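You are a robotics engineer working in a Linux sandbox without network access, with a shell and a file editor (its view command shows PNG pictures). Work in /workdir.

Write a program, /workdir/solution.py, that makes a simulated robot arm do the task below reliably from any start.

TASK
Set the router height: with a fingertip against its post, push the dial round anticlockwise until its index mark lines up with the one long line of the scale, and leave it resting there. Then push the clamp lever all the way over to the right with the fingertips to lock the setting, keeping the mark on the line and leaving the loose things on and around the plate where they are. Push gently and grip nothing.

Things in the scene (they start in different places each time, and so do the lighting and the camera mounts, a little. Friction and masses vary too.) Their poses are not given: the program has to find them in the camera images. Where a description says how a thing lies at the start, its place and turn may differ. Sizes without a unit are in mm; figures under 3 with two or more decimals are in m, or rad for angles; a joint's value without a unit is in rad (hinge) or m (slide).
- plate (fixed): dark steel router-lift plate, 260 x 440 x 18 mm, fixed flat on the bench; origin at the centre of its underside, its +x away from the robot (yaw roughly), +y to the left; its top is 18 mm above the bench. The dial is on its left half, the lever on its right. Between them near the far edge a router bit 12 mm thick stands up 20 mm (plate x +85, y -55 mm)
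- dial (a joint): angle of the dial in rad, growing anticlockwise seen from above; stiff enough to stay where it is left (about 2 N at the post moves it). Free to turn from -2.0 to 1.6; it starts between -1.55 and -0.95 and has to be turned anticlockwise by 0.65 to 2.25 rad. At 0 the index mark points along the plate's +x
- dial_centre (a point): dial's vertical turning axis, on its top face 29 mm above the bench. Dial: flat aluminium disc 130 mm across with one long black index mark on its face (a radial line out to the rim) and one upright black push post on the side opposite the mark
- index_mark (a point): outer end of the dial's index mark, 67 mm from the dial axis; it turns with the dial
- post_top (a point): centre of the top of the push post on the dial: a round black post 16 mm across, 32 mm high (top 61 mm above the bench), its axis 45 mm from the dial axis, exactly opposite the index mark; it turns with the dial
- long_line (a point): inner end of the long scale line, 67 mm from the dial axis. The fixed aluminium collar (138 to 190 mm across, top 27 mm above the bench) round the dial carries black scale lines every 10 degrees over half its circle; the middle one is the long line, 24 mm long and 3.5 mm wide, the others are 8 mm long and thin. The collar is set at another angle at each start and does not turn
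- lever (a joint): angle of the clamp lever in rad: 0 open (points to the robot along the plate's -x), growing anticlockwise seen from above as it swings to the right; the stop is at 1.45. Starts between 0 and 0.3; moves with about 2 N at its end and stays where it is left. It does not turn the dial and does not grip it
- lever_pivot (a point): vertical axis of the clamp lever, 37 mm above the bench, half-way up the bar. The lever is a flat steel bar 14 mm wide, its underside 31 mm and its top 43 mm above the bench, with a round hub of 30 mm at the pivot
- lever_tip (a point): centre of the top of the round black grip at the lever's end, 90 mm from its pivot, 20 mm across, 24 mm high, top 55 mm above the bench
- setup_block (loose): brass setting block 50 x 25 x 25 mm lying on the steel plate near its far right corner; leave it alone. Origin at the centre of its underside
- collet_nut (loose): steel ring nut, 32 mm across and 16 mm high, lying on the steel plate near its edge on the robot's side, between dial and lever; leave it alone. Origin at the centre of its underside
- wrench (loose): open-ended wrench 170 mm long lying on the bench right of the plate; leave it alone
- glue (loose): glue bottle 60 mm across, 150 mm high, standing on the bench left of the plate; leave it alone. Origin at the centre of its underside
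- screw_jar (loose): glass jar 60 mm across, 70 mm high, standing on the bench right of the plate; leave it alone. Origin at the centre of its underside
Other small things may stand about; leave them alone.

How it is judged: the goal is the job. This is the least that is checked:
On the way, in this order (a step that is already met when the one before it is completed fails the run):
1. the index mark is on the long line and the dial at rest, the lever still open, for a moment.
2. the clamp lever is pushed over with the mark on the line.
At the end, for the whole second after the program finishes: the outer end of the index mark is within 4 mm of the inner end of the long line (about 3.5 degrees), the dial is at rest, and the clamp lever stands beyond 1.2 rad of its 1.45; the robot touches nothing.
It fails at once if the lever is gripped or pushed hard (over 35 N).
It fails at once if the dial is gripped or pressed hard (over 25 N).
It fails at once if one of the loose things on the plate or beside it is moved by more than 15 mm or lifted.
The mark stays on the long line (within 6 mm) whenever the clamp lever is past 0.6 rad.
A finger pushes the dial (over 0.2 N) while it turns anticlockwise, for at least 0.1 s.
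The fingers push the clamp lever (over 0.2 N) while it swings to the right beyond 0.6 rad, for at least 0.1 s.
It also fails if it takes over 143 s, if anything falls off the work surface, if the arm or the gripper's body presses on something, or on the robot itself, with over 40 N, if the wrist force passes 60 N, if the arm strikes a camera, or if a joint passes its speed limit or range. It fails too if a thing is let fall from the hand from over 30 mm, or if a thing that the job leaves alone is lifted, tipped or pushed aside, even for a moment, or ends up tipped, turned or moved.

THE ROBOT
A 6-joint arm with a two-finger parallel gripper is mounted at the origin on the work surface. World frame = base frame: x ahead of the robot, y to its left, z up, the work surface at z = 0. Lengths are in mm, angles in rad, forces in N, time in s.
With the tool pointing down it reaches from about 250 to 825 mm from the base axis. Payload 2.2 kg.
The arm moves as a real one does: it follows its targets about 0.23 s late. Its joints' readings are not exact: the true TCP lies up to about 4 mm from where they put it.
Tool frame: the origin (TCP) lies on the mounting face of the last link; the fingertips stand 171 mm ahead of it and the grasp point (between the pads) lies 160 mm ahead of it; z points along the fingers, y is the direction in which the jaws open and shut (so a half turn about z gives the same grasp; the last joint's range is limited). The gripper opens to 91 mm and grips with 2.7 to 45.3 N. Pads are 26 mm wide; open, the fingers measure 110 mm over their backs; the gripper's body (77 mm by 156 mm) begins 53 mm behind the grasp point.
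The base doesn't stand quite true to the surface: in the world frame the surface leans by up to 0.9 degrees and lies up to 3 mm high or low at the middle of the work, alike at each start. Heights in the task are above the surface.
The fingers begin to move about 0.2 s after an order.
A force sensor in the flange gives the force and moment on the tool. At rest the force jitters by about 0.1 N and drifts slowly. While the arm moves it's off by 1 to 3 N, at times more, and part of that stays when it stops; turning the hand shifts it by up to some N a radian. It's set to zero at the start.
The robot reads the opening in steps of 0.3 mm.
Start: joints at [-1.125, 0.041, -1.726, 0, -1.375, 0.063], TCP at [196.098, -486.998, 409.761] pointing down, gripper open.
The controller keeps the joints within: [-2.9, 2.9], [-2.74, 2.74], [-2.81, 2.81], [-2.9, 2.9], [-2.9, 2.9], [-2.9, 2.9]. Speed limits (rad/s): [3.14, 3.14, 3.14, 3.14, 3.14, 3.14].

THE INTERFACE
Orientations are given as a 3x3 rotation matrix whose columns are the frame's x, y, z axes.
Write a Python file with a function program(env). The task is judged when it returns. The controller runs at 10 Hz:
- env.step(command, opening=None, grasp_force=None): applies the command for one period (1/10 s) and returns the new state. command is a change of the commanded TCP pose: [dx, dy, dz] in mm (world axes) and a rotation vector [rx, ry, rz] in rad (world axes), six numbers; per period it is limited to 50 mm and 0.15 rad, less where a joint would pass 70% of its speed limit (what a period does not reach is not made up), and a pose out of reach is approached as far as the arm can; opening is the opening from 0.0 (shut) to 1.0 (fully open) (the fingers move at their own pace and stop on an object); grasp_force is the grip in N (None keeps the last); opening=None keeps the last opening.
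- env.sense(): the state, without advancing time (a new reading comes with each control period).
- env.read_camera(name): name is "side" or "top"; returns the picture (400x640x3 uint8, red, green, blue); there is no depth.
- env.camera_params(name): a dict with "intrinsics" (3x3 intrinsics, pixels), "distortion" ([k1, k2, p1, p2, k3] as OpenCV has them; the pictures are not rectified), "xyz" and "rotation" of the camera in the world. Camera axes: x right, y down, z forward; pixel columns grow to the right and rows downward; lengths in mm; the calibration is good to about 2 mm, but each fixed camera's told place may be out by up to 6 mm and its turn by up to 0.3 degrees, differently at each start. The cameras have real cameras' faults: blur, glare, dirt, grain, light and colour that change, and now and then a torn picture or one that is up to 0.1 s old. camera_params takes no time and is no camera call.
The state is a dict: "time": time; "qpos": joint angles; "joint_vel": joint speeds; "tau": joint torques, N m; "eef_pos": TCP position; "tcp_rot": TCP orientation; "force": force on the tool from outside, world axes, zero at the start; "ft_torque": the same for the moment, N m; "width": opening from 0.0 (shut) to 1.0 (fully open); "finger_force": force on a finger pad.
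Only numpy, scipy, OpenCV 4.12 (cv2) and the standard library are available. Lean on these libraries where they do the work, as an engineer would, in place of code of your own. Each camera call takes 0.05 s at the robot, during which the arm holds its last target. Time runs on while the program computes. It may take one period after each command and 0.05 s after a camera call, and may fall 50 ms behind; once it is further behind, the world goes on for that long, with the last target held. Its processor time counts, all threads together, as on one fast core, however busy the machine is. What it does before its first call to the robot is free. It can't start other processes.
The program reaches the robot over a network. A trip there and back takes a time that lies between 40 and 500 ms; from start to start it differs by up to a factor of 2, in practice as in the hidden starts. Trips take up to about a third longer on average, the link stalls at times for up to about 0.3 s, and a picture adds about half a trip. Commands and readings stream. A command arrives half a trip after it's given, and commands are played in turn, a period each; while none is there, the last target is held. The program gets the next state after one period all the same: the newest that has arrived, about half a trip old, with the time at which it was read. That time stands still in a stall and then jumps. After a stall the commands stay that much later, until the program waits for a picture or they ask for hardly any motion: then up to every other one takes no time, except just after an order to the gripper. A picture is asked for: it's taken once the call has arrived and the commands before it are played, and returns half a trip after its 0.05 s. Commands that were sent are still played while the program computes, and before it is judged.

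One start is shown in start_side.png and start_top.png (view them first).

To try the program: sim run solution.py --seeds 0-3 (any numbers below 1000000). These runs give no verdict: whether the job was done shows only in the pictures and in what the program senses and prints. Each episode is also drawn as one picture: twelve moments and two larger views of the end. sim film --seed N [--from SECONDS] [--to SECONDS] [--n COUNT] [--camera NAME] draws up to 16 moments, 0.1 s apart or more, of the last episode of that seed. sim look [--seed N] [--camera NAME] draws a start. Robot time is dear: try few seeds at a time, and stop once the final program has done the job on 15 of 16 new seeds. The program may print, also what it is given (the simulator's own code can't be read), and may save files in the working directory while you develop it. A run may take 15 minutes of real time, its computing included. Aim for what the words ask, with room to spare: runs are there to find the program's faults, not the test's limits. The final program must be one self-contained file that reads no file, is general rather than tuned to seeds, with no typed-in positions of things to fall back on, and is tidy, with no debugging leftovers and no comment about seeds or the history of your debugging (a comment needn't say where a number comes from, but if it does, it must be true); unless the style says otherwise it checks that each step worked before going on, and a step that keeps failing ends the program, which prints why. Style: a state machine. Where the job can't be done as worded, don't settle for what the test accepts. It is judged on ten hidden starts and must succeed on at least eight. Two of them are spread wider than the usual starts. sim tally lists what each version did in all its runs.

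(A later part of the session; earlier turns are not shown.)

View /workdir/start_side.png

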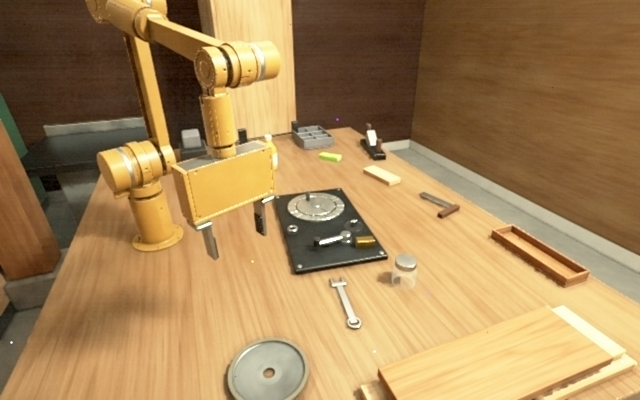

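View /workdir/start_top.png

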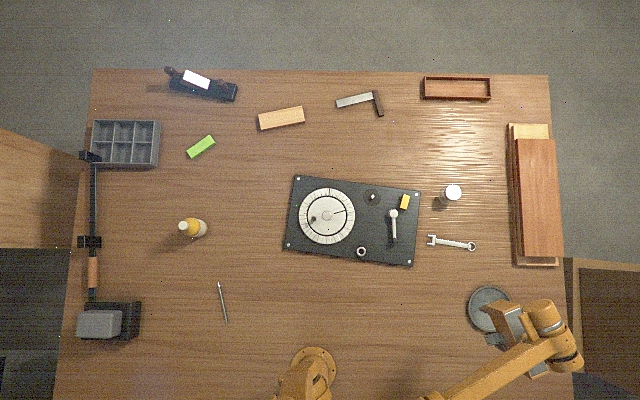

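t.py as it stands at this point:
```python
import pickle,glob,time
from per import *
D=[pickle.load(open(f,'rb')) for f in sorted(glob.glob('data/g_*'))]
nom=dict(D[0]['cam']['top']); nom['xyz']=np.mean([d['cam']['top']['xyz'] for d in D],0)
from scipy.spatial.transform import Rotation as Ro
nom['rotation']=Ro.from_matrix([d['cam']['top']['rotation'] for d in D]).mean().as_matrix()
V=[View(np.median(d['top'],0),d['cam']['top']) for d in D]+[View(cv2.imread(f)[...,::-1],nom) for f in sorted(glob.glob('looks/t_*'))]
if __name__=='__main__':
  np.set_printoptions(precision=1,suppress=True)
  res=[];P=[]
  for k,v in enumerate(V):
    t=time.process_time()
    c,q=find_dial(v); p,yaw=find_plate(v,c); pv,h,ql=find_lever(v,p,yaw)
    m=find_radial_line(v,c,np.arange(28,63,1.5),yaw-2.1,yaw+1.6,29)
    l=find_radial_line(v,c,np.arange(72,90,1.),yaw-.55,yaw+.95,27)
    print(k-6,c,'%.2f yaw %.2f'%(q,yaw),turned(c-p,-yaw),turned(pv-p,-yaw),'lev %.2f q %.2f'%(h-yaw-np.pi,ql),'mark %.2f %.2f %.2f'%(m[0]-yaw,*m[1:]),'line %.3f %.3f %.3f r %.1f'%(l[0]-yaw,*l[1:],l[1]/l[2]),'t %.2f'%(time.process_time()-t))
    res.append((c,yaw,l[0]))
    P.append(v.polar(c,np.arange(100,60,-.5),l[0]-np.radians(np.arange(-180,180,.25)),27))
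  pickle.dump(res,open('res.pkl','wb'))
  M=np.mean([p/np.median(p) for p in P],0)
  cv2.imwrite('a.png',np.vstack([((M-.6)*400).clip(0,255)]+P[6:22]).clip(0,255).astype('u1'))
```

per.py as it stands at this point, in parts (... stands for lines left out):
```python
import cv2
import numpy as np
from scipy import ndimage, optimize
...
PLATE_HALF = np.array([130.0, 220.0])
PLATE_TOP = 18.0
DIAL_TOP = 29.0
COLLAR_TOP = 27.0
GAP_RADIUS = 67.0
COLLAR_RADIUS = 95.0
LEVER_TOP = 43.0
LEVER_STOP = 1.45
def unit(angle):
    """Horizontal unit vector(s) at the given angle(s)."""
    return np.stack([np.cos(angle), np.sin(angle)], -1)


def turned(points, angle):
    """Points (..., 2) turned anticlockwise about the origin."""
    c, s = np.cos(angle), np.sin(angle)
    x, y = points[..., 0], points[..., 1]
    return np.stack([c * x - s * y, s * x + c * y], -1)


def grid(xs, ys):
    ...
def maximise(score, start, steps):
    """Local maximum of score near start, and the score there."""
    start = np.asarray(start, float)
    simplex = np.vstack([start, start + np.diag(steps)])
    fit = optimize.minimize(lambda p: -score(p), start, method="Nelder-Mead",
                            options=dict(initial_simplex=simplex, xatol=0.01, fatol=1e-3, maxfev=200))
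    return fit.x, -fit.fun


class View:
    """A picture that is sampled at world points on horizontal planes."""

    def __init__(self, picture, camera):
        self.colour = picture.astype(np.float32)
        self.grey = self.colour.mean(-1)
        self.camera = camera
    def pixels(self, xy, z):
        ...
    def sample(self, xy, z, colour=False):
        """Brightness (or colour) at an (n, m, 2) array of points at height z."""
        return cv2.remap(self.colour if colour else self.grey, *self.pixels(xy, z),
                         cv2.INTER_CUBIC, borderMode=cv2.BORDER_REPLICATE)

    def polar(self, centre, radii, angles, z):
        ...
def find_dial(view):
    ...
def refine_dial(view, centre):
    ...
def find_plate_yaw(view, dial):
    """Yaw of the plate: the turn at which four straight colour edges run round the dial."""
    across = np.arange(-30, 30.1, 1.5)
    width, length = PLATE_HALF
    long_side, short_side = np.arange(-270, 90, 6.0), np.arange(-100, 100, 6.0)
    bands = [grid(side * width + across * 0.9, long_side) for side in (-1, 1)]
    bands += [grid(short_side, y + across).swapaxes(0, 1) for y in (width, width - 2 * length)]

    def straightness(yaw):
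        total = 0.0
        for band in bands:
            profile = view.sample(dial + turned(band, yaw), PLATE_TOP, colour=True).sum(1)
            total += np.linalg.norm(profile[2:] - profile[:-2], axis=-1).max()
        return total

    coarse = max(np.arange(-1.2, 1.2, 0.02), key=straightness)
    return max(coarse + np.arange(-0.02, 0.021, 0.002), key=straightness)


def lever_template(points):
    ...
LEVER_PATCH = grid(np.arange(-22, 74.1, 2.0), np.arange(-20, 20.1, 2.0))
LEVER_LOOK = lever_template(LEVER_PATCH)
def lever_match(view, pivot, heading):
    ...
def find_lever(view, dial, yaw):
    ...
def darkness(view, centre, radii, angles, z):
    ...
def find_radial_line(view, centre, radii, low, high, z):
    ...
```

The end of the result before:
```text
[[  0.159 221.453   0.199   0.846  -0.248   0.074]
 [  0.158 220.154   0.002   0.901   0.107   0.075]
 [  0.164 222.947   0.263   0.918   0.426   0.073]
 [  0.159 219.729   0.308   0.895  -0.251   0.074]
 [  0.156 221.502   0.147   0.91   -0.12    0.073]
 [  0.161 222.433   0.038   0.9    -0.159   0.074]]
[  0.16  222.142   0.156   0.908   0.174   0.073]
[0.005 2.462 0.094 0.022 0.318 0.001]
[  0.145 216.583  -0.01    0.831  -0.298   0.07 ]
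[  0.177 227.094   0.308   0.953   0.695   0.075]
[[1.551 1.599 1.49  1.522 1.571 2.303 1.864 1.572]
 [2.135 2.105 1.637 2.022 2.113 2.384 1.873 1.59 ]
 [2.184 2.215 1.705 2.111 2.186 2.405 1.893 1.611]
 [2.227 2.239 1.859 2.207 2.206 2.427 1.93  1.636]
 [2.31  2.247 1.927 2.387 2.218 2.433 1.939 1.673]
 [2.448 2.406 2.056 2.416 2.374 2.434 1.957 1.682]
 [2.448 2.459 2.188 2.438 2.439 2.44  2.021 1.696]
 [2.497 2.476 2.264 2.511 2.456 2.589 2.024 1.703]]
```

```bash
cd /workdir; cat > solution.py <<'E'
"""Set the router height: push the dial's mark onto the long line, then push the clamp lever over.

The shut fingers serve as a flat paddle. The hand hides the work from the top camera, so each
job is done in pushes with a look in between: the first push stops well short, the look shows
how far off the paddle really was, and the next push, with the paddle facing the same way,
allows for that. Lengths are in mm, angles in rad, forces in N.
"""
from enum import Enum, auto

import cv2
import numpy as np
from scipy import ndimage, optimize

# Scene and robot.
PLATE_HALF = (130.0, 220.0)
PLATE_TOP = 18.0
DIAL_TOP = 29.0
COLLAR_TOP = 27.0
GAP_RADIUS = 67.0
COLLAR_RADIUS = 95.0
POST_ARM, POST_RADIUS = 45.0, 8.0
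GRIP_ARM, GRIP_RADIUS = 90.0, 10.0
LEVER_TOP = 43.0
LEVER_STOP = 1.45
TOOL_LENGTH = 171.0
PADDLE_HALF_THICKNESS = 10.0
PERIOD = 0.1

# Motion; heights are those of the fingertips.
TRAVEL_HEIGHT = 190.0
HOVER_HEIGHT = 80.0
POST_PUSH_HEIGHT = 45.0
GRIP_PUSH_HEIGHT = 38.0
TRAVEL_SPEED, LIFT_SPEED, NEAR_SPEED, PUSH_SPEED, FINE_SPEED = 250.0, 140.0, 35.0, 22.0, 10.0
TURN_SPEED = 0.8
LANDING_GAP = 22.0          # between paddle and peg as the paddle comes down
STOP_SHORT = 17.0           # of the goal on the first push; more than the likely aiming error
MAX_AIM_ERROR = 22.0
SEAT_MARGIN = 3.0           # before the lever's stop, from where it is felt for
SEAT_STEP = 0.5
SEAT_FORCE = 4.0
COLLISION_FORCE = 12.0

# Checks.
MARK_TOLERANCE = np.radians(1.2)
MARK_FINAL_TOLERANCE = np.radians(2.5)
LEVER_TOLERANCE = 0.06
MAX_TRIES = 3
MAX_DIAL_PUSHES = 6
LAST_PUSH_TIME = 120.0


class StepFailed(Exception):
    """A step did not work, and may be tried again."""


class GiveUp(Exception):
    """The job cannot be finished."""


def unit(angle):
    """Horizontal unit vector(s) at the given angle(s)."""
    return np.stack([np.cos(angle), np.sin(angle)], -1)


def turned(points, angle):
    """Points (..., 2) turned anticlockwise about the origin."""
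    c, s = np.cos(angle), np.sin(angle)
    x, y = points[..., 0], points[..., 1]
    return np.stack([c * x - s * y, s * x + c * y], -1)


def azimuth(xy):
    return np.arctan2(xy[1], xy[0])


def grid(xs, ys):
    return np.stack(np.meshgrid(xs, ys, indexing="ij"), -1)


# ---------------------------------------------------------------- vision

class View:
    """A picture that is sampled at world points on horizontal planes."""

    def __init__(self, picture, camera):
        self.colour = picture.astype(np.float32)
        self.grey = self.colour.mean(-1)
        self.camera = camera

    def pixels(self, xy, z):
        """Projection as in cv2.projectPoints, which is too slow for whole grids of points."""
        cam = self.camera
        p = (np.concatenate([xy, np.full(xy.shape[:-1] + (1,), z)], -1) - cam["xyz"]) @ cam["rotation"]
        x, y = p[..., 0] / p[..., 2], p[..., 1] / p[..., 2]
        k1, k2, p1, p2, k3 = cam["distortion"]
        r2 = x * x + y * y
        gain = 1 + r2 * (k1 + r2 * (k2 + r2 * k3))
        k = cam["intrinsics"]
        u = k[0, 0] * (x * gain + 2 * p1 * x * y + p2 * (r2 + 2 * x * x)) + k[0, 2]
        v = k[1, 1] * (y * gain + p1 * (r2 + 2 * y * y) + 2 * p2 * x * y) + k[1, 2]
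        return u.astype(np.float32), v.astype(np.float32)

    def sample(self, xy, z, colour=False):
        """Brightness (or colour) at an (n, m, 2) array of points at height z."""
        return cv2.remap(self.colour if colour else self.grey, *self.pixels(xy, z),
                         cv2.INTER_CUBIC, borderMode=cv2.BORDER_REPLICATE)

    def polar(self, centre, radii, angles, z):
        """Brightness round a centre: one row per radius, one column per angle."""
        return self.sample(centre + radii[:, None, None] * unit(angles), z)


def find_dial(view):
    """Centre of the dial: a bright disc with a dark ring in it, on a dark ground."""
    pitch = 2.5
    points = grid(np.arange(200, 950, pitch), np.arange(-550, 650, pitch))
    n = int((COLLAR_RADIUS + 11) / pitch)
    r = np.hypot(*np.mgrid[-n:n + 1, -n:n + 1]) * pitch
    template = ((r < COLLAR_RADIUS) & (abs(r - GAP_RADIUS) > 2.5)).astype(np.float32)
    match = cv2.matchTemplate(view.sample(points, COLLAR_TOP), template, cv2.TM_CCOEFF_NORMED)
    i, j = np.unravel_index(match.argmax(), match.shape)
    if match[i, j] < 0.5:
        raise StepFailed("the dial is not to be seen")
    return refine_dial(view, points[i + n, j + n])


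def refine_dial(view, centre):
    """Centre of the circle that fits the dark gap between dial and collar."""
    angles = np.radians(np.arange(0, 360, 3.0))
    radii = GAP_RADIUS + np.arange(-6, 6.1, 0.25)
    design = np.column_stack([unit(angles), np.ones_like(angles)])
    for _ in range(2):
        ring = view.polar(centre, radii, angles, (DIAL_TOP + COLLAR_TOP) / 2)
        ring = ndimage.gaussian_filter(ring, (3, 1), mode=("nearest", "wrap"))
        offsets = radii[ring.argmin(0)] - GAP_RADIUS
        fit = optimize.least_squares(lambda p: design @ p - offsets, np.zeros(3), loss="soft_l1", f_scale=0.5)
        centre = centre + fit.x[:2]
    return centre


def find_plate_yaw(view, dial):
    """Yaw of the plate: the turn at which four straight colour edges run round the dial."""
    width, length = PLATE_HALF
    across = np.arange(-27, 27.1, 1.5)
    long_side, short_side = np.arange(-270, 90, 6.0), np.arange(-100, 100, 6.0)
    bands = [grid(x + across, long_side) for x in (-width, width)]
    bands += [grid(short_side, y + across).swapaxes(0, 1) for y in (width, width - 2 * length)]

    def straightness(yaw):
        total = 0.0
        for band in bands:
            profile = view.sample(dial + turned(band, yaw), PLATE_TOP, colour=True).sum(1)
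            total += np.linalg.norm(profile[2:] - profile[:-2], axis=-1).max()
        return total

    coarse = max(np.arange(-1.3, 1.3, 0.02), key=straightness)
    return max(coarse + np.arange(-0.02, 0.021, 0.002), key=straightness)


ANGLE_STEP = np.radians(0.5)


def darkness(view, centre, radii, angles, z):
    """How much darker each polar sample is than its neighbours along the circle (0 to 1)."""
    ring = view.polar(centre, radii, angles, z)
    ground = ndimage.median_filter(ring, (1, 41), mode="nearest")
    dark = np.clip(1 - ring / np.maximum(ground, 1), 0, 1)
    return ndimage.gaussian_filter1d(dark, 1.5, axis=1)


def line_profile(dark):
    """Darkness per angle, without the darkest few samples, so that a speck is not a line."""
    return np.sort(dark, axis=0)[:int(0.85 * len(dark))].mean(0)


def clear_peak(angles, profile, name):
    """Centre of the profile's highest peak, which has to stand out from the rest."""
    near = abs(angles - angles[profile.argmax()]) < np.radians(4)
    if profile.max() <= max(1.3 * profile[~near].max(), 0.004):
        raise StepFailed(f"the {name} is not clearly to be seen")
    return np.average(angles[near], weights=np.maximum(profile[near] - 0.4 * profile.max(), 0))


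def find_mark(view, dial, yaw):
    """World angle of the index mark."""
    angles = yaw + np.arange(-1.8, 1.4, ANGLE_STEP)
    dark = darkness(view, dial, np.arange(32, 63, 1.0), angles, DIAL_TOP)
    return clear_peak(angles, line_profile(dark), "index mark")


def find_long_line(view, dial, yaw):
    """World angle of the long line: dark across the collar, with nine short lines on each side."""
    angles = yaw + np.arange(-2.2, 2.6, ANGLE_STEP)
    radii = np.arange(71, 90, 1.0)
    dark = darkness(view, dial, radii, angles, COLLAR_TOP)
    short_lines = dark[radii <= 75].mean(0) - dark[radii >= 79].mean(0)
    spacing = round(np.radians(10) / ANGLE_STEP)
    scale = np.mean([np.roll(short_lines, k * spacing) for k in range(-9, 10) if k], axis=0)
    possible = (angles > yaw - 0.55) & (angles < yaw + 0.95)
    return clear_peak(angles[possible], (line_profile(dark) + scale)[possible], "long line")


def lever_template(points):
    """Look of the lever at points in its own frame: a bright hub and bar on a dark ground."""
    x, y = points[..., 0], points[..., 1]
    depth = np.maximum(15 - np.hypot(x, y), np.minimum(7 - abs(y), x))
    return np.clip(0.5 + depth / 4, 0, 1).astype(np.float32)


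LEVER_PATCH = grid(np.arange(-22, 74.1, 2.0), np.arange(-20, 20.1, 2.0))
LEVER_LOOK = lever_template(LEVER_PATCH)


def find_lever(view, dial, yaw):
    """Pivot and world heading of the lever, sought on the right half of the plate."""
    def match(points):
        return cv2.matchTemplate(view.sample(points, LEVER_TOP), LEVER_LOOK, cv2.TM_CCOEFF_NORMED)

    area = grid(np.arange(-100, 150, 2.0), np.arange(-90, 90, 2.0))
    middle = dial + turned(np.array([0.0, -PLATE_HALF[1]]), yaw)
    candidates = []
    for heading in yaw + np.pi + np.arange(-0.1, LEVER_STOP + 0.15, 0.06):
        points = middle + turned(area, heading)
        scores = match(points)
        i, j = np.unravel_index(scores.argmax(), scores.shape)
        candidates.append((scores[i, j], *(points[i, j] - turned(LEVER_PATCH[0, 0], heading)), heading))
    start = np.array(max(candidates)[1:])
    simplex = np.vstack([start, start + np.diag([1.5, 1.5, 0.03])])
    fit = optimize.minimize(lambda p: -float(match(p[:2] + turned(LEVER_PATCH, p[2]))[0, 0]), start,
                            method="Nelder-Mead", options=dict(initial_simplex=simplex, xatol=0.01, maxfev=200))
    if -fit.fun < 0.5:
        raise StepFailed("the lever is not to be seen")
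    return fit.x[:2], fit.x[2]


# ---------------------------------------------------------------- motion

class Arm:
    """Moves the shut fingers, pointing down. A pose is fingertip x, y, z and the tool's yaw."""

    def __init__(self, env):
        self.env = env
        self.state = env.sense()
        self.pose = np.append(self.fingertip(), azimuth(self.state["tcp_rot"][:, 0]))
        self.home = self.pose[:3].copy()
        self.forces = [self.state["force"]]

    def fingertip(self):
        return self.state["eef_pos"] - [0, 0, TOOL_LENGTH]

    def step(self, pose, guarded=False):
        change = pose - self.pose
        self.state = self.env.step([*change[:3], 0, 0, change[3]], opening=0.0, grasp_force=20.0)
        self.pose = np.array(pose)
        # The force reading shifts as the hand turns, so only a sudden rise means a collision.
        self.forces = self.forces[-7:] + [self.state["force"]]
        if guarded and np.linalg.norm(self.forces[-1] - self.forces[0]) > COLLISION_FORCE:
            raise StepFailed("the fingers met an unexpected force")

    def follow(self, path, speed, guarded=False):
        """Run smoothly along path(0..1) at the given mean speed."""
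        travel = np.diff([path(s) for s in np.linspace(0, 1, 11)], axis=0)
        duration = max(np.linalg.norm(travel[:, :3], axis=1).sum() / speed,
                       abs(travel[:, 3]).sum() / TURN_SPEED, 0.4)
        for phase in np.linspace(0, np.pi, int(np.ceil(duration / PERIOD)) + 1)[1:]:
            self.step(path((1 - np.cos(phase)) / 2), guarded)

    def move(self, pose, speed, guarded=False):
        start = self.pose
        self.follow(lambda s: start + s * (pose - start), speed, guarded)

    def move_to_height(self, z, speed, guarded=False):
        self.move(np.array([*self.pose[:2], z, self.pose[3]]), speed, guarded)

    def settle(self, tolerance=0.5, guarded=False):
        """Hold the target until the arm has arrived there."""
        for _ in range(30):
            self.step(self.pose, guarded)
            if np.linalg.norm(self.fingertip() - self.pose[:3]) < tolerance:
                return
        raise StepFailed("the arm did not reach its target")

    def resting_force(self):
        """Mean force once the commands given so far have taken effect."""
        for _ in range(8):
            self.step(self.pose)
        return np.mean(self.forces[-2:], axis=0)

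    def go_home(self):
        """Rise and swing out of the top camera's view, leaving the wrist joint as it is."""
        if np.allclose(self.pose[:3], self.home):
            return
        self.move_to_height(max(self.pose[2], TRAVEL_HEIGHT), LIFT_SPEED)
        yaw = self.pose[3] + azimuth(self.home) - azimuth(self.pose)
        self.move(np.append(self.home, yaw), TRAVEL_SPEED)


class Crank:
    """An upright peg that turns about a vertical axis: the dial's post or the lever's grip.

    Angles are world angles of the peg about the axis. The paddle's `facing` is the peg angle
    at which the paddle pushes exactly along the circle.
    """

    def __init__(self, axis, arm_length, peg_radius, height, angle, goal):
        self.axis, self.arm_length, self.height = axis, arm_length, height
        self.standoff = peg_radius + PADDLE_HALF_THICKNESS
        self.angle, self.goal = angle, goal
        self.aim_error = 0.0        # how far the paddle really is ahead of where it is sent
        self.calibrated = False
        self.pushed_to = None
        # Of the two equal ways to hold the paddle, take the one that twists the wrist less.
        self.half_turns = np.round((azimuth(axis) - (angle + goal) / 2) / np.pi)

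    def paddle(self, angle, facing, gap=0.0, direction=1):
        """Pose that puts the paddle `gap` behind the peg at `angle` (direction -1: ahead of it)."""
        back = direction * (self.standoff + gap) + self.aim_error
        xy = self.axis + self.arm_length * unit(angle) - back * unit(facing + np.pi / 2)
        return np.array([*xy, self.height, facing + np.pi * self.half_turns])

    def short_of_goal(self, distance):
        return self.goal - np.arcsin(distance / self.arm_length)

    def observe(self, angle):
        """Take in the angle seen after a push, and learn the aiming error from it."""
        self.angle = angle
        if self.pushed_to is None:
            return
        miss = self.arm_length * (np.sin(angle - self.goal) - np.sin(self.pushed_to - self.goal))
        self.pushed_to = None
        if abs(self.aim_error + miss) > MAX_AIM_ERROR:
            raise StepFailed(f"the push ended {miss:.0f} mm from where it should")
        self.aim_error += miss
        self.calibrated = True


def push(arm, crank, target):
    """Come down beside the peg and push it round to the target angle; the paddle stays there."""
    start = crank.angle
    direction = 1 if target > start else -1
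    facing = crank.goal if crank.calibrated else start
    landing = crank.paddle(start, facing, LANDING_GAP, direction)
    arm.move(np.array([*landing[:2], TRAVEL_HEIGHT, landing[3]]), TRAVEL_SPEED)
    arm.move_to_height(HOVER_HEIGHT, LIFT_SPEED)
    arm.settle(tolerance=3.0)
    if arm.state["width"] > 0.05:
        raise StepFailed("the fingers are not shut")
    arm.move(landing, NEAR_SPEED, guarded=True)
    arm.settle(tolerance=3.0, guarded=True)
    arm.move(crank.paddle(start, facing, 0.0, direction), PUSH_SPEED, guarded=True)
    arm.follow(lambda s: crank.paddle(start + s * (target - start), facing + s * (crank.goal - facing),
                                      0.0, direction),
               FINE_SPEED if crank.calibrated else PUSH_SPEED, guarded=True)
    arm.settle(tolerance=SETTLE, guarded=True)
    return direction


SETTLE = 1.2


def release(arm, crank, direction=1):
    """Draw the paddle straight back from the peg."""
    away = -10.0 * direction * unit(crank.goal + np.pi / 2)
    arm.move(arm.pose + [*away, 0, 0], PUSH_SPEED)
    arm.settle(tolerance=4.0)


def feel_for_stop(arm, crank):
    """Nudge the peg on until it resists; False if it does not within reach."""
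    ahead = unit(crank.goal + np.pi / 2)
    free = arm.resting_force()
    for k in range(int(3 * SEAT_MARGIN / SEAT_STEP)):
        arm.step(arm.pose + [*(SEAT_STEP * ahead), 0, 0])
        f = (free - arm.resting_force())[:2] @ ahead
        print("seat", k, round(f, 1), np.round(arm.fingertip() - arm.pose[:3], 2))
        if f > SEAT_FORCE:
            return True
    return False


# ---------------------------------------------------------------- the job

class State(Enum):
    SURVEY = auto()
    TURN_DIAL = auto()
    CHECK_DIAL = auto()
    BACK_OFF_DIAL = auto()
    SWING_LEVER = auto()
    CHECK_LEVER = auto()
    SEAT_LEVER = auto()
    VERIFY = auto()
    DONE = auto()


class Job:
    """Each state's method does its step and returns the next state."""

    def __init__(self, env):
        self.env = env
        self.arm = Arm(env)
        self.camera = env.camera_params("top")
        self.yaw = self.dial = self.lever = None
        self.dial_pushes = 0

    def run(self):
        # state: (its step, the state to go on from if the step fails)
        table = {
            State.SURVEY: (self.survey, State.SURVEY),
            State.TURN_DIAL: (self.turn_dial, State.CHECK_DIAL),
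            State.CHECK_DIAL: (self.check_dial, State.CHECK_DIAL),
            State.BACK_OFF_DIAL: (self.back_off_dial, State.CHECK_DIAL),
            State.SWING_LEVER: (self.swing_lever, State.CHECK_LEVER),
            State.CHECK_LEVER: (self.check_lever, State.CHECK_LEVER),
            State.SEAT_LEVER: (self.seat_lever, State.CHECK_LEVER),
            State.VERIFY: (self.verify, State.CHECK_LEVER),
        }
        failures = dict.fromkeys(State, 0)
        state = State.SURVEY
        while state is not State.DONE:
            step, recovery = table[state]
            try:
                state = step()
            except StepFailed as failure:
                self.say(f"{state.name} failed: {failure}")
                failures[state] += 1
                if failures[state] >= MAX_TRIES:
                    raise GiveUp(f"{state.name} keeps failing: {failure}") from failure
                state = recovery

    def say(self, text):
        print(f"[{self.arm.state['time']:5.1f} s] {text}")

    def look(self, frames=3):
        """Top view with the arm out of the way; the median removes grain and torn pictures."""
        self.arm.go_home()
        return View(np.median([self.env.read_camera("top") for _ in range(frames)], axis=0), self.camera)

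    def read_dial(self, view):
        """World angles of the post now, and with the mark on the long line."""
        centre = refine_dial(view, self.dial.axis)
        return find_mark(view, centre, self.yaw) + np.pi, find_long_line(view, centre, self.yaw) + np.pi

    def read_lever(self, view):
        return find_lever(view, self.dial.axis, self.yaw)[1]

    def lever_angle(self):
        return self.lever.angle - self.yaw - np.pi

    def push(self, crank, target):
        if self.arm.state["time"] > LAST_PUSH_TIME:
            raise GiveUp("no time is left for another push")
        return push(self.arm, crank, target)

    def survey(self):
        view = self.look(frames=5)
        centre = find_dial(view)
        self.yaw = find_plate_yaw(view, centre)
        mark, line = find_mark(view, centre, self.yaw), find_long_line(view, centre, self.yaw)
        pivot, heading = find_lever(view, centre, self.yaw)
        self.dial = Crank(centre, POST_ARM, POST_RADIUS, POST_PUSH_HEIGHT, mark + np.pi, line + np.pi)
        self.lever = Crank(pivot, GRIP_ARM, GRIP_RADIUS, GRIP_PUSH_HEIGHT, heading, self.yaw + np.pi + LEVER_STOP)
        if line - mark < 0.4 or self.lever_angle() > 0.5:
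            raise StepFailed("the dial or the lever is not seen in a starting position")
        self.say(f"dial at {centre.round()}, {np.degrees(line - mark):.1f} deg to turn; "
                 f"lever at {pivot.round()}, {self.lever_angle():.2f} rad")
        return State.TURN_DIAL

    def turn_dial(self):
        dial = self.dial
        self.dial_pushes += 1
        if self.dial_pushes > MAX_DIAL_PUSHES:
            raise GiveUp("the mark will not come onto the long line")
        target = dial.goal if dial.calibrated else dial.short_of_goal(STOP_SHORT)
        self.push(dial, target)
        self.arm.resting_force()
        release(self.arm, dial)
        dial.pushed_to = target
        return State.CHECK_DIAL

    def check_dial(self):
        post, goal = self.read_dial(self.look())
        error = post - goal
        self.dial.observe(self.dial.goal + error)
        self.say(f"mark {np.degrees(error):+.1f} deg from the long line "
                 f"(aiming error {self.dial.aim_error:+.1f} mm)")
        if abs(error) <= MARK_TOLERANCE:
            return State.SWING_LEVER
        return State.TURN_DIAL if error < 0 else State.BACK_OFF_DIAL

    def back_off_dial(self):
        """After an overshoot, turn the dial back so as to come onto the line anticlockwise again."""
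        self.push(self.dial, self.dial.short_of_goal(STOP_SHORT / 2))
        release(self.arm, self.dial, direction=-1)
        return State.CHECK_DIAL

    def swing_lever(self):
        target = self.lever.short_of_goal(STOP_SHORT + SEAT_MARGIN)
        self.push(self.lever, target)
        release(self.arm, self.lever)
        self.lever.pushed_to = target
        return State.CHECK_LEVER

    def check_lever(self):
        self.lever.observe(self.read_lever(self.look()))
        self.say(f"lever at {self.lever_angle():.2f} rad (aiming error {self.lever.aim_error:+.1f} mm)")
        return State.SEAT_LEVER if self.lever.calibrated else State.SWING_LEVER

    def seat_lever(self):
        self.push(self.lever, self.lever.short_of_goal(SEAT_MARGIN))
        seated = feel_for_stop(self.arm, self.lever)
        release(self.arm, self.lever)
        if not seated:
            raise StepFailed("the lever's stop was not felt")
        return State.VERIFY

    def verify(self):
        view = self.look()
        post, goal = self.read_dial(view)
        self.lever.observe(self.read_lever(view))
        self.say(f"mark {np.degrees(post - goal):+.1f} deg from the long line, "
                 f"lever at {self.lever_angle():.2f} rad")
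        if abs(post - goal) > MARK_FINAL_TOLERANCE:
            raise GiveUp("the mark has left the long line")
        if self.lever_angle() < LEVER_STOP - LEVER_TOLERANCE:
            raise StepFailed("the lever is not all the way over")
        return State.DONE


def program(env):
    job = Job(env)
    try:
        job.run()
        job.say("Done: the height is set and locked.")
    except GiveUp as reason:
        job.say(f"Stopped: {reason}.")
        job.arm.go_home()
E
cat > hook.py <<'E'

_prog=program
def program(env):
    import pickle
    rec={'s':[],'im':[],'cam':env.camera_params('top')}
    class E:
        def sense(s): return env.sense()
        def camera_params(s,n): return env.camera_params(n)
        def step(s,c,**k):
            r=env.step(c,**k); rec['s'].append((c,r)); return r
        def read_camera(s,n):
            r=env.read_camera(n); rec['im'].append((len(rec['s']),r)); return r
    try: _prog(E())
    finally: pickle.dump(rec,open('/workdir/data/r_%d.pkl'%int(rec['cam']['xyz'][0]*1000),'wb'))
E
cat > t4.py <<'E'
from t import V
from solution import *
import time
res=[]
for k,v in enumerate(V):
  try:
    t=time.process_time();c=find_dial(v);y=find_plate_yaw(v,c);m=find_mark(v,c,y);l=find_long_line(v,c,y);p,h=find_lever(v,c,y)
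    res.append([m-y,l-y,h-y-np.pi,*turned(p-c,-y),time.process_time()-t])
  except StepFailed as e: print(k-6,e)
res=np.array(res);print(res.min(0),res.max(0))
E
python3 t4.py && cat solution.py hook.py > dev.py && sim run dev.py --seeds 0
```

```text
[-1.54634942e+00 -2.98221963e-01 -9.23535209e-03  3.14165235e+01
 -2.24052622e+02  1.24391366e-01] [-9.33642444e-01  6.94814986e-01  3.07194047e-01  3.96704858e+01
 -2.13801313e+02  1.43277819e-01]
seed 0: ran (82.61 s, 0.19 s of it while the program computed)
  peaks (forces smoothed over 0.04 s; joint_speed as a share of its limit): {'wrist_N': 8.12, 'joint_speed': 0.29}
  printed:
    [  0.0 s] dial at [538.  23.], 93.9 deg to turn; lever at [ 567. -198.], 0.26 rad
    [ 20.3 s] mark -26.1 deg from the long line (aiming error -2.8 mm)
    [ 38.2 s] mark -0.1 deg from the long line (aiming error -2.8 mm)
    [ 55.5 s] lever at 1.20 rad (aiming error -2.0 mm)
    seat 0 -0.5 [ 0.06 -0.05  0.75]
    seat 1 -0.5 [-0.02  0.02  0.77]
    seat 2 -0.4 [-0.17 -0.05  0.77]
    seat 3 -0.2 [-0.1  -0.09  0.75]
    seat 4 -0.1 [-0.3  -0.09  0.78]
    seat 5 0.1 [-0.18 -0.13  0.83]
    seat 6 3.3 [-0.27 -0.17  0.74]
    seat 7 5.2 [-0.58 -0.19  0.71]
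    [ 78.6 s] mark -0.1 deg from the long line, lever at 1.45 rad
    [ 78.6 s] Done: the height is set and locked.
seed 0 drawn, picture: /workdir/pics/film_8_0.png
1 run
```

View /workdir/pics/film_8_0.png

```bash
cd /workdir; sim tally; cat > pl.py <<'E'
import pickle,sys,numpy as np,cv2
def plot(f):
    r=pickle.load(open(f,'rb')); S=[s for c,s in r['s']]
    t=np.array([s['time'] for s in S]); F=np.array([s['force'] for s in S]); z=np.array([s['eef_pos'][2]-171 for s in S]); q=np.array([s['qpos'][5] for s in S])
    im=np.full((400,1800,3),255,'u1')
    for k in range(-15,16,5): cv2.line(im,(0,200-k*12),(1800,200-k*12),(220,)*3)
    for k in range(0,100,10): cv2.line(im,(k*20,0),(k*20,400),(220,)*3)
    for y,c in((200-F[:,0]*12,(0,0,255)),(200-F[:,1]*12,(0,160,0)),(200-F[:,2]*12,(255,0,0)),(400-z,(0,0,0)),(200-q*60,(200,0,200))):
        cv2.polylines(im,[np.c_[t*20,y].astype('i4')],False,c)
    return im
cv2.imwrite('a.png',np.vstack([plot(f) for f in sys.argv[1:]]))
E
python3 pl.py data/r_*; sim film --seed 0 --from 9 --to 16 --n 4 --camera side
```

View /workdir/a.png

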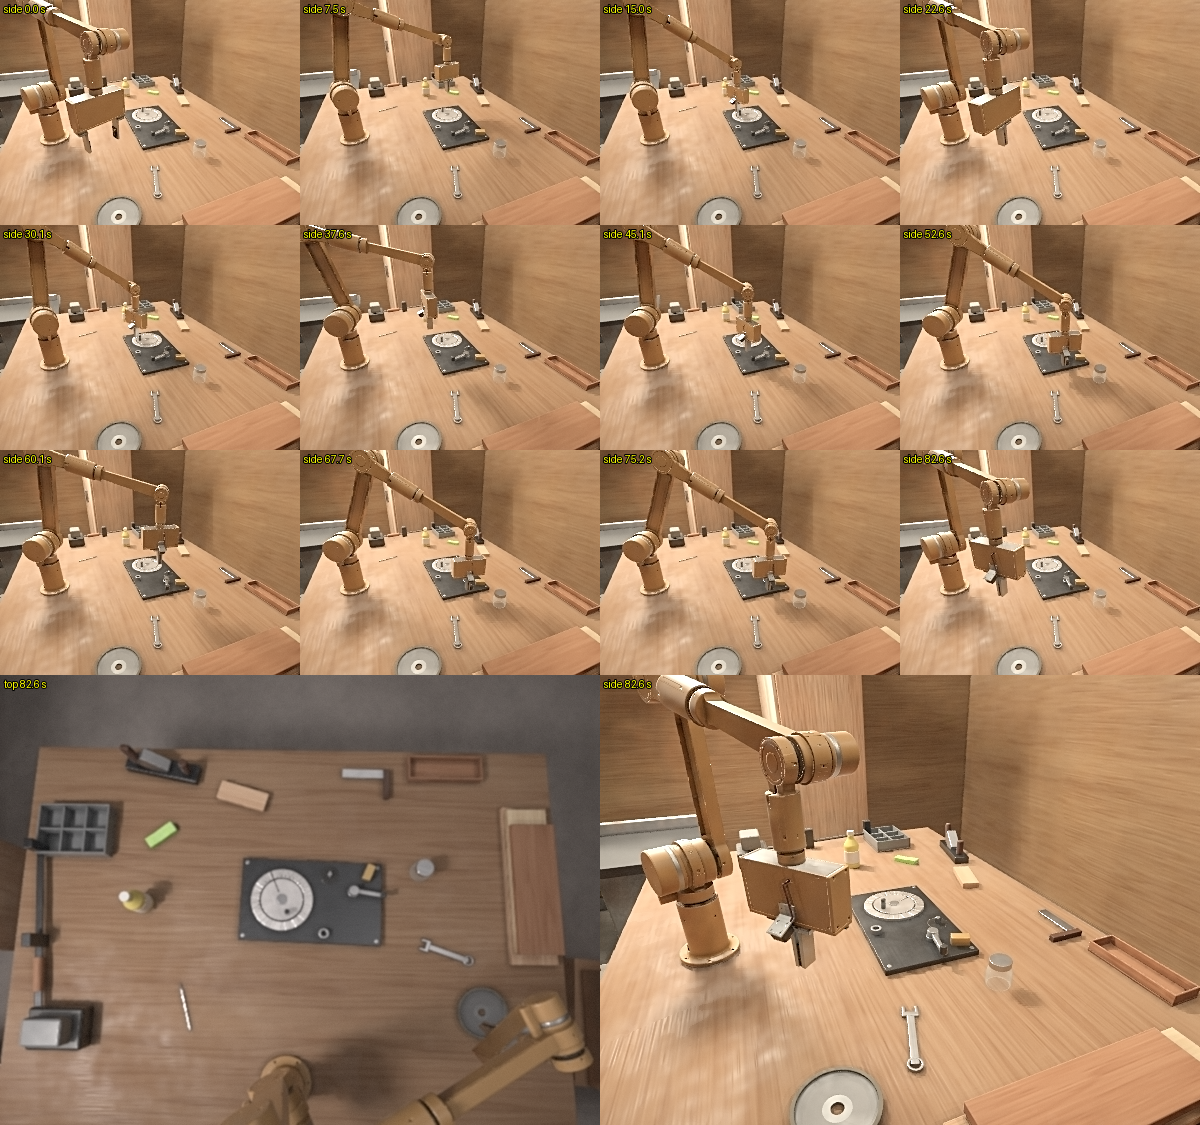

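```text
version 1, grab.py: 6 runs, on seeds 0-5; peak wrist force 0 N, highest fall 0 mm, largest shift of a thing to be left alone 0 mm
version 2, probe.py: 1 runs, on seeds 0; peak wrist force 0 N, highest fall 0 mm, largest shift of a thing to be left alone 0 mm
version 3, dev.py: 1 runs, on seeds 0; peak wrist force 8 N, highest fall 0 mm, largest shift of a thing to be left alone 0 mm
The program as it stands hasn't run.
picture: /workdir/pics/part_0_0.png
```

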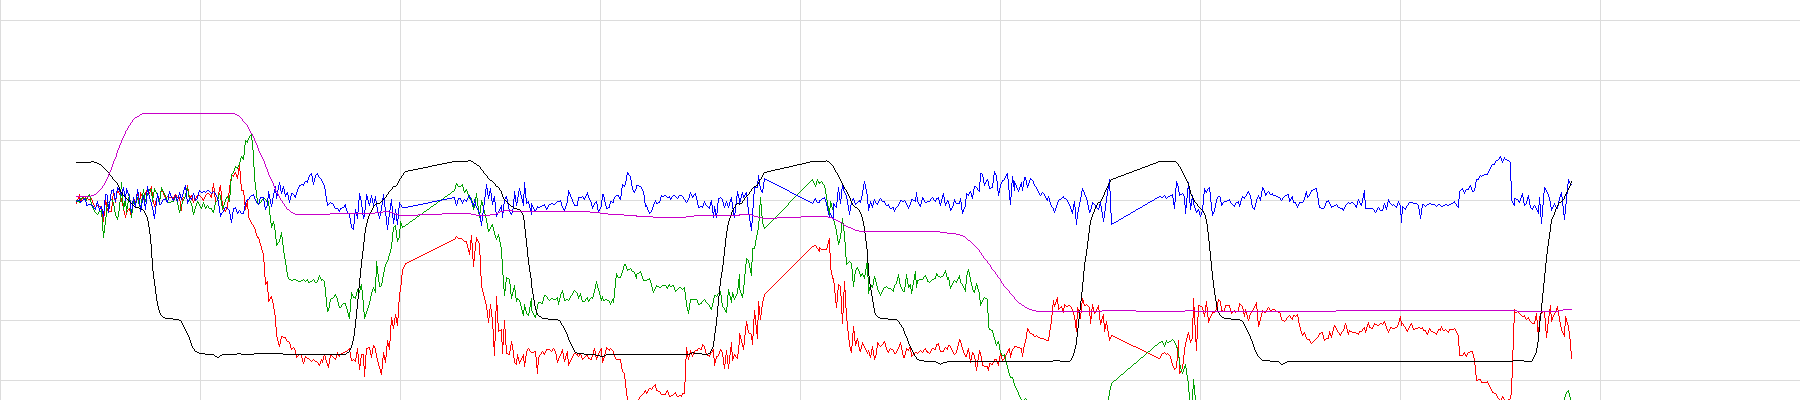

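```bash
cd /workdir; python3 - <<'E'
s=open('solution.py').read()
def rep(a,b):
    global s
    assert s.count(a)==1,a
    s=s.replace(a,b)
rep("250.0, 140.0, 35.0, 22.0, 10.0","280.0, 150.0, 35.0, 22.0, 10.0")
rep("self.forces[-7:]","self.forces[-4:]")
rep("MARK_FINAL_TOLERANCE = np.radians(2.5)","MARK_LOOSE_TOLERANCE = np.radians(2.5)     # after repeated pushes, and in the last check")
rep("MARK_FINAL_TOLERANCE:","MARK_LOOSE_TOLERANCE:")
rep("MAX_DIAL_PUSHES = 6\nLAST_PUSH_TIME = 120.0","MAX_DIAL_PUSHES = 5\nLAST_PUSH_TIME = 115.0")
a=s.index("    def settle(");b=s.index("    def go_home")
s=s[:a]+'''    def settle(self):
        """Hold the target until the arm has arrived there."""
        for _ in range(30):
            self.step(self.pose, guarded=True)
            if np.linalg.norm(self.fingertip() - self.pose[:3]) < 3.0:
                return
        raise StepFailed("the arm did not reach its target")

    def rest(self):
        """Hold until the last command has taken full effect; returns the force on the tool then."""
        for _ in range(8):
            self.step(self.pose)
        return np.mean(self.forces[-2:], axis=0)

'''+s[b:]
a=s.index("def push(arm");b=s.index("# ---------------------------------------------------------------- the job")
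s=s[:a]+'''def push(arm, crank, target, direction):
    """Come down beside the peg and push it round to the target angle; the paddle stays there."""
    start = min(crank.angle, target) if direction > 0 else max(crank.angle, target)
    facing = crank.goal if crank.calibrated else start
    landing = crank.paddle(start, facing, LANDING_GAP, direction)
    arm.move(np.array([*landing[:2], TRAVEL_HEIGHT, landing[3]]), TRAVEL_SPEED)
    arm.move_to_height(HOVER_HEIGHT, LIFT_SPEED)
    if arm.state["width"] > 0.05:
        raise StepFailed("the fingers are not shut")
    arm.move(landing, NEAR_SPEED, guarded=True)
    arm.settle()

    def arc(s):
        return crank.paddle(start + s * (target - start), facing + s * (crank.goal - facing), 0.0, direction)

    arm.move(arc(0), PUSH_SPEED, guarded=True)
    arm.follow(arc, FINE_SPEED if crank.calibrated else PUSH_SPEED, guarded=True)
    arm.settle()
    arm.rest()


def release(arm, crank, direction=1):
    """Draw the paddle straight back from the peg."""
    away = -RELEASE_GAP * direction * unit(crank.goal + np.pi / 2)
    arm.move(arm.pose + [*away, 0, 0], PUSH_SPEED)


def feel_for_stop(arm, crank):
    """Nudge the peg on until it resists; False if it does not within reach."""
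    ahead = unit(crank.goal + np.pi / 2)
    before = arm.rest()
    for _ in range(round(3 * SEAT_MARGIN / SEAT_STEP)):
        arm.step(arm.pose + [*(SEAT_STEP * ahead), 0, 0])
        if (before - arm.rest())[:2] @ ahead > SEAT_FORCE:
            return True
    return False


'''+s[b:]
rep("STOP_SHORT = 17.0 ","RELEASE_GAP = 12.0\nSTOP_SHORT = 17.0 ")
rep("def push(self, crank, target):","def push(self, crank, target, direction=1):")
rep("return push(self.arm, crank, target)","push(self.arm, crank, target, direction)")
rep("        self.arm.resting_force()\n","")
rep("self.dial.short_of_goal(STOP_SHORT / 2))","self.dial.short_of_goal(STOP_SHORT / 2), direction=-1)")
rep("if abs(error) <= MARK_TOLERANCE:","if abs(error) <= (MARK_TOLERANCE if self.dial_pushes < 3 else MARK_LOOSE_TOLERANCE):")
rep("        self.pushed_to = None\n        # Of","        self.pushed_to = None       # target of the last push, until its result has been seen\n        # Of")
open('solution.py','w').write(s)
E
rm data/r_*; cat solution.py hook.py > dev.py && sim run dev.py --seeds 78,61,60,76; python3 pl.py data/r_*
```

```text
seed 78: ran (78.9 s, 0.21 s of it while the program computed)
  peaks (forces smoothed over 0.04 s; joint_speed as a share of its limit): {'wrist_N': 9.64, 'joint_speed': 0.45}
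  printed:
    [  0.0 s] dial at [436. 245.], 70.3 deg to turn; lever at [568.  69.], 0.21 rad
    [ 18.2 s] mark -19.5 deg from the long line (aiming error +2.0 mm)
    [ 34.0 s] mark +0.4 deg from the long line (aiming error +2.2 mm)
    [ 52.0 s] lever at 1.30 rad (aiming error +6.3 mm)
    [ 75.1 s] mark +0.4 deg from the long line, lever at 1.45 rad
    [ 75.1 s] Done: the height is set and locked.
seed 61: ran (72.38 s, 0.23 s of it while the program computed)
  peaks (forces smoothed over 0.04 s; joint_speed as a share of its limit): {'wrist_N': 8.74, 'joint_speed': 0.36}
  printed:
    [  0.0 s] dial at [512. 156.], 119.5 deg to turn; lever at [641. -24.], 0.20 rad
    [ 18.1 s] mark -22.6 deg from the long line (aiming error -0.3 mm)
    [ 32.5 s] mark +0.6 deg from the long line (aiming error +0.2 mm)
    [ 49.0 s] lever at 1.19 rad (aiming error -3.3 mm)
    [ 69.3 s] mark +0.6 deg from the long line, lever at 1.43 rad
    [ 69.3 s] Done: the height is set and locked.
seed 60: ran (87.63 s, 0.23 s of it while the program computed)
  peaks (forces smoothed over 0.04 s; joint_speed as a share of its limit): {'wrist_N': 8.71, 'joint_speed': 0.56}
  printed:
    [  0.0 s] dial at [483.  70.], 113.9 deg to turn; lever at [674. -44.], 0.08 rad
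    [ 15.8 s] TURN_DIAL failed: the arm did not reach its target
    [ 18.9 s] mark -25.1 deg from the long line (aiming error +0.0 mm)
    [ 31.9 s] mark -20.7 deg from the long line (aiming error +1.1 mm)
    [ 45.8 s] mark -0.1 deg from the long line (aiming error +1.1 mm)
    [ 64.2 s] lever at 1.23 rad (aiming error +0.5 mm)
    [ 83.9 s] mark -0.1 deg from the long line, lever at 1.43 rad
    [ 83.9 s] Done: the height is set and locked.
seed 76: ran (76.63 s, 0.22 s of it while the program computed)
  peaks (forces smoothed over 0.04 s; joint_speed as a share of its limit): {'wrist_N': 7.86, 'joint_speed': 0.39}
  printed:
    [  0.0 s] dial at [504. 280.], 118.4 deg to turn; lever at [653. 116.], 0.09 rad
    [ 19.2 s] mark -32.0 deg from the long line (aiming error -6.9 mm)
    [ 35.3 s] mark +0.6 deg from the long line (aiming error -6.4 mm)
    [ 53.6 s] lever at 1.20 rad (aiming error -2.7 mm)
    [ 73.2 s] mark +0.6 deg from the long line, lever at 1.42 rad
    [ 73.2 s] Done: the height is set and locked.
seed 60 drawn, picture: /workdir/pics/film_12_60.png
seed 61 drawn, picture: /workdir/pics/film_12_61.png
seed 76 drawn, picture: /workdir/pics/film_12_76.png
seed 78 drawn, picture: /workdir/pics/film_12_78.png
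4 run
```

```bash
cd /workdir; python3 - <<'E'
import pickle,glob,numpy as np
np.set_printoptions(precision=2,suppress=True,linewidth=170)
for f in sorted(glob.glob('data/r_*')):
    r=pickle.load(open(f,'rb')); C=np.array([c for c,s in r['s']]); S=[s for c,s in r['s']]
    F=np.array([s['force'] for s in S]); z=np.array([s['eef_pos'][2]-171 for s in S]); Q=np.array([s['qpos'] for s in S])
    d=np.linalg.norm(F[4:]-F[:-4],axis=1)
    print(f,'guard',d[z[4:]<85].max(),'maxcmd',np.linalg.norm(C[:,:3],axis=1).max(),abs(C[:,5]).max(),'q6',Q[:,5].min(),Q[:,5].max(),np.abs([s['joint_vel'] for s in S]).max(0))
    P=S[0]['eef_pos']+np.cumsum(C[:,:3],0); Y=-1.188+np.cumsum(C[:,5])
    if np.abs([s['joint_vel'] for s in S]).max()>1.6:
        for i in range(0,170,4): print(i,round(S[i]['time'],1),P[i],S[i]['eef_pos']-P[i],round(Y[i],2),round(np.arctan2(*S[i]['tcp_rot'][1::-1,0]),2),Q[i],F[i])
E
```

```text
data/r_346738.pkl guard 8.542205018518771 maxcmd 43.57713514403034 0.12292339605810776 q6 -1.4987605889461673 2.0890757694304516 [1.12 0.53 0.6  0.02 0.45 1.77]
0 3.1 [ 197.19 -484.28  408.74] [-1.12 -2.62  0.2 ] -1.18 -1.19 [-1.13  0.04 -1.73  0.   -1.37  0.06] [0.12 0.2  0.04]
4 3.5 [ 223.15 -423.71  404.  ] [-27.1  -63.19   4.93] -1.11 -1.19 [-1.13  0.04 -1.73  0.   -1.37  0.06] [0.13 0.01 0.14]
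8 3.9 [ 276.99 -298.13  394.16] [ -70.22 -164.3    13.86] -0.95 -1.16 [-1.09 -0.   -1.78  0.   -1.37  0.07] [-0.13  0.19 -0.79]
12 4.3 [ 344.27 -141.2   381.87] [ -95.36 -227.53   19.6 ] -0.76 -1.04 [-0.9  -0.16 -1.94  0.   -1.37  0.14] [ 0.42  1.78 -1.77]
16 4.7 [406.96   5.04 370.42] [ -97.39 -238.38   20.43] -0.58 -0.87 [-0.56 -0.32 -2.08  0.   -1.37  0.31] [0.99 1.78 0.22]
20 5.1 [448.27 101.39 362.87] [ -76.22 -178.58   13.68] -0.46 -0.68 [-0.12 -0.33 -2.12  0.   -1.35  0.56] [ 1.82  2.79 -1.91]
24 5.5 [458.25 124.67 356.87] [-34.87 -76.64   9.01] -0.43 -0.52 [ 0.19 -0.19 -2.03  0.   -1.31  0.71] [-1.15  3.85 -1.66]
28 5.9 [458.25 124.67 285.  ] [-6.14 -9.95 76.61] -0.43 -0.44 [ 0.32 -0.08 -1.94  0.   -1.28  0.76] [ 1.73  4.34 -0.76]
32 6.3 [458.25 124.67 250.2 ] [ 2.56  0.18 87.99] -0.43 -0.43 [ 0.33 -0.03 -1.94  0.   -1.22  0.76] [1.72 4.04 1.16]
36 6.7 [458.25 124.67 233.55] [ 2.14  0.29 34.42] -0.43 -0.43 [ 0.33  0.05 -2.01  0.   -1.08  0.76] [1.47 4.72 0.16]
40 7.1 [458.25 124.67 216.91] [ 0.45  0.03 29.71] -0.43 -0.43 [ 0.33  0.07 -2.03  0.   -1.04  0.76] [ 1.85  5.6  -0.01]
44 7.5 [458.25 124.67 216.05] [ 0.08 -0.09 11.72] -0.43 -0.43 [ 0.33  0.1  -2.05  0.   -1.    0.76] [1.57 3.77 0.17]
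48 7.9 [458.02 124.18 216.05] [0.28 0.39 1.43] -0.43 -0.43 [ 0.33  0.12 -2.05  0.   -0.97  0.76] [ 0.74  4.44 -0.23]
52 8.3 [453.7  114.66 216.05] [4.59 9.94 0.89] -0.43 -0.43 [ 0.33  0.12 -2.05  0.   -0.97  0.76] [ 1.46  5.06 -0.36]
56 8.7 [449.37 105.13 216.05] [ 6.6  17.5  -1.56] -0.43 -0.42 [ 0.33  0.12 -2.06  0.   -0.97  0.76] [ 0.28  5.13 -0.43]
60 9.1 [448.29 103.93 216.05] [3.37 6.34 0.59] -0.4 -0.43 [ 0.31  0.09 -2.08  0.   -0.97  0.74] [1.26 4.67 0.05]
64 9.5 [444.77 100.6  216.05] [4.53 4.66 0.82] -0.28 -0.42 [ 0.3   0.08 -2.09  0.   -0.97  0.72] [ 1.19  7.73 -0.67]
68 9.9 [439.55  94.13 216.05] [7.87 9.03 0.84] -0.08 -0.37 [ 0.3   0.08 -2.09  0.   -0.97  0.67] [ 1.74  8.38 -0.54]
72 10.2 [434.42  84.29 216.05] [ 9.96 15.54  0.9 ] 0.19 -0.26 [ 0.29  0.07 -2.1   0.   -0.97  0.55] [ 0.87  9.   -0.43]
76 10.7 [431.37  71.76 216.05] [ 6.87 19.15  1.15] 0.49 0.01 [ 0.28  0.05 -2.12  0.   -0.97  0.27] [ 2.12 10.12 -1.11]
80 11.1 [431.65  58.26 216.05] [ 2.66 23.77  1.35] 0.8 0.24 [ 0.26  0.04 -2.14  0.   -0.97  0.02] [ 1.31 11.03 -1.15]
84 11.5 [435.12  45.99 216.05] [-3.47 23.14  1.25] 1.09 0.55 [ 0.23  0.02 -2.15  0.   -0.97 -0.32] [-1.72 12.79  0.3 ]
88 11.9 [440.23  36.62 216.05] [-7.91 18.86  1.06] 1.32 0.86 [ 0.2   0.02 -2.15  0.   -0.97 -0.66] [-3.55 13.23 -1.13]
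92 12.3 [444.85  30.8  216.05] [-11.16  12.48   0.9 ] 1.49 1.14 [ 0.17  0.02 -2.15  0.   -0.97 -0.96] [-6.18 12.31  0.49]
96 12.7 [447.17  28.41 216.05] [-10.87   6.35  -1.1 ] 1.56 1.35 [ 0.15  0.03 -2.15  0.   -0.97 -1.19] [-6.8  11.59  0.16]
100 13.1 [447.27  28.31 216.05] [-6.39  0.96 -1.08] 1.56 1.5 [ 0.14  0.04 -2.14  0.   -0.97 -1.36] [-9.3  12.29  0.07]
104 13.5 [447.27  28.31 216.05] [-2.98 -1.45 -1.06] 1.56 1.55 [ 0.13  0.05 -2.13 -0.   -0.97 -1.42] [-12.95   5.43   1.33]
108 13.9 [447.27  28.31 216.05] [-2.85 -1.58 -1.07] 1.56 1.56 [ 0.13  0.05 -2.13 -0.   -0.97 -1.43] [-13.35   5.5    1.27]
112 14.3 [447.27  28.31 216.05] [-2.83 -1.58 -1.06] 1.56 1.56 [ 0.13  0.05 -2.13 -0.   -0.97 -1.43] [-13.23   5.65   1.55]
116 14.7 [447.27  28.31 216.05] [-2.83 -1.56 -1.05] 1.56 1.56 [ 0.13  0.05 -2.13 -0.   -0.97 -1.43] [-12.81   5.25   1.29]
120 15.1 [447.27  28.31 216.05] [-2.82 -1.59 -1.06] 1.56 1.56 [ 0.13  0.05 -2.13 -0.   -0.97 -1.43] [-13.11   5.05   1.49]
124 15.5 [447.27  28.31 216.05] [-2.83 -1.58 -1.05] 1.56 1.56 [ 0.13  0.05 -2.13 -0.   -0.97 -1.43] [-13.35   5.44   1.59]
128 15.9 [447.27  28.31 219.6 ] [-2.83 -1.59 -4.6 ] 1.56 1.56 [ 0.13  0.05 -2.13 -0.   -0.97 -1.43] [-12.98   5.32   1.15]
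132 16.3 [447.27  28.31 288.55] [ -2.84  -1.58 -73.57] 1.56 1.56 [ 0.13  0.05 -2.13 -0.   -0.97 -1.43] [-13.02   5.66   1.45]
136 16.7 [447.27  28.31 357.5 ] [  -0.3    -1.14 -120.51] 1.56 1.56 [ 0.13  0.02 -2.11  0.   -1.02 -1.43] [-5.84  8.7  -0.4 ]
140 17.1 [434.84   2.8  363.42] [ 13.86  24.6  -45.7 ] 1.5 1.56 [ 0.13 -0.08 -2.04  0.   -1.19 -1.43] [-7.91 10.88 -1.15]
144 17.5 [ 384.47 -100.49  373.03] [ 61.78 126.38 -13.72] 1.25 1.56 [ 0.13 -0.13 -1.99  0.   -1.28 -1.43] [-6.79  9.32  0.64]
148 17.9 [ 312.28 -248.55  386.79] [114.04 228.73 -17.37] 0.89 1.45 [ 0.03 -0.19 -2.03  0.   -1.3  -1.42] [-7.28 10.29 -1.86]
152 18.3 [ 243.36 -389.91  399.93] [121.25 238.26 -18.  ] 0.55 1.13 [-0.31 -0.29 -2.08  0.   -1.34 -1.44] [-4.81 10.96  1.31]
156 18.7 [ 201.64 -475.45  407.88] [ 86.84 174.95 -14.53] 0.34 0.76 [-0.73 -0.24 -2.02  0.   -1.36 -1.49] [-3.79  9.67 -1.18]
160 21.0 [ 201.2  -475.05  407.88] [ -5.08 -11.94   1.87] 0.33 0.31 [-1.13  0.04 -1.73  0.   -1.37 -1.44] [-0.49  8.72  0.16]
164 21.4 [ 239.57 -386.51  399.93] [ -43.5  -100.5     9.85] 0.46 0.31 [-1.13  0.04 -1.73 -0.   -1.37 -1.44] [-0.25  8.54  0.35]
168 21.8 [ 302.97 -240.2   386.79] [ -92.69 -214.41   20.8 ] 0.69 0.36 [-1.07 -0.02 -1.79 -0.   -1.37 -1.43] [ 0.52  9.45 -0.36]
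data/r_361396.pkl guard 8.715672189850476 maxcmd 43.759708478617675 0.09345157962879458 q6 -1.9558047488605654 1.4706911444855018 [1.22 0.61 0.53 0.02 0.42 1.  ]
data/r_380759.pkl guard 9.504642429199624 maxcmd 43.44060549846421 0.09349812130787227 q6 -2.055480522207702 1.4304254626740718 [1.14 0.51 0.46 0.03 0.44 0.99]
data/r_381631.pkl guard 9.39825059925732 maxcmd 43.803911026362236 0.12288373177490874 q6 -1.9369394708437053 1.4019945187273812 [1.4  0.64 0.53 0.02 0.45 1.04]
```

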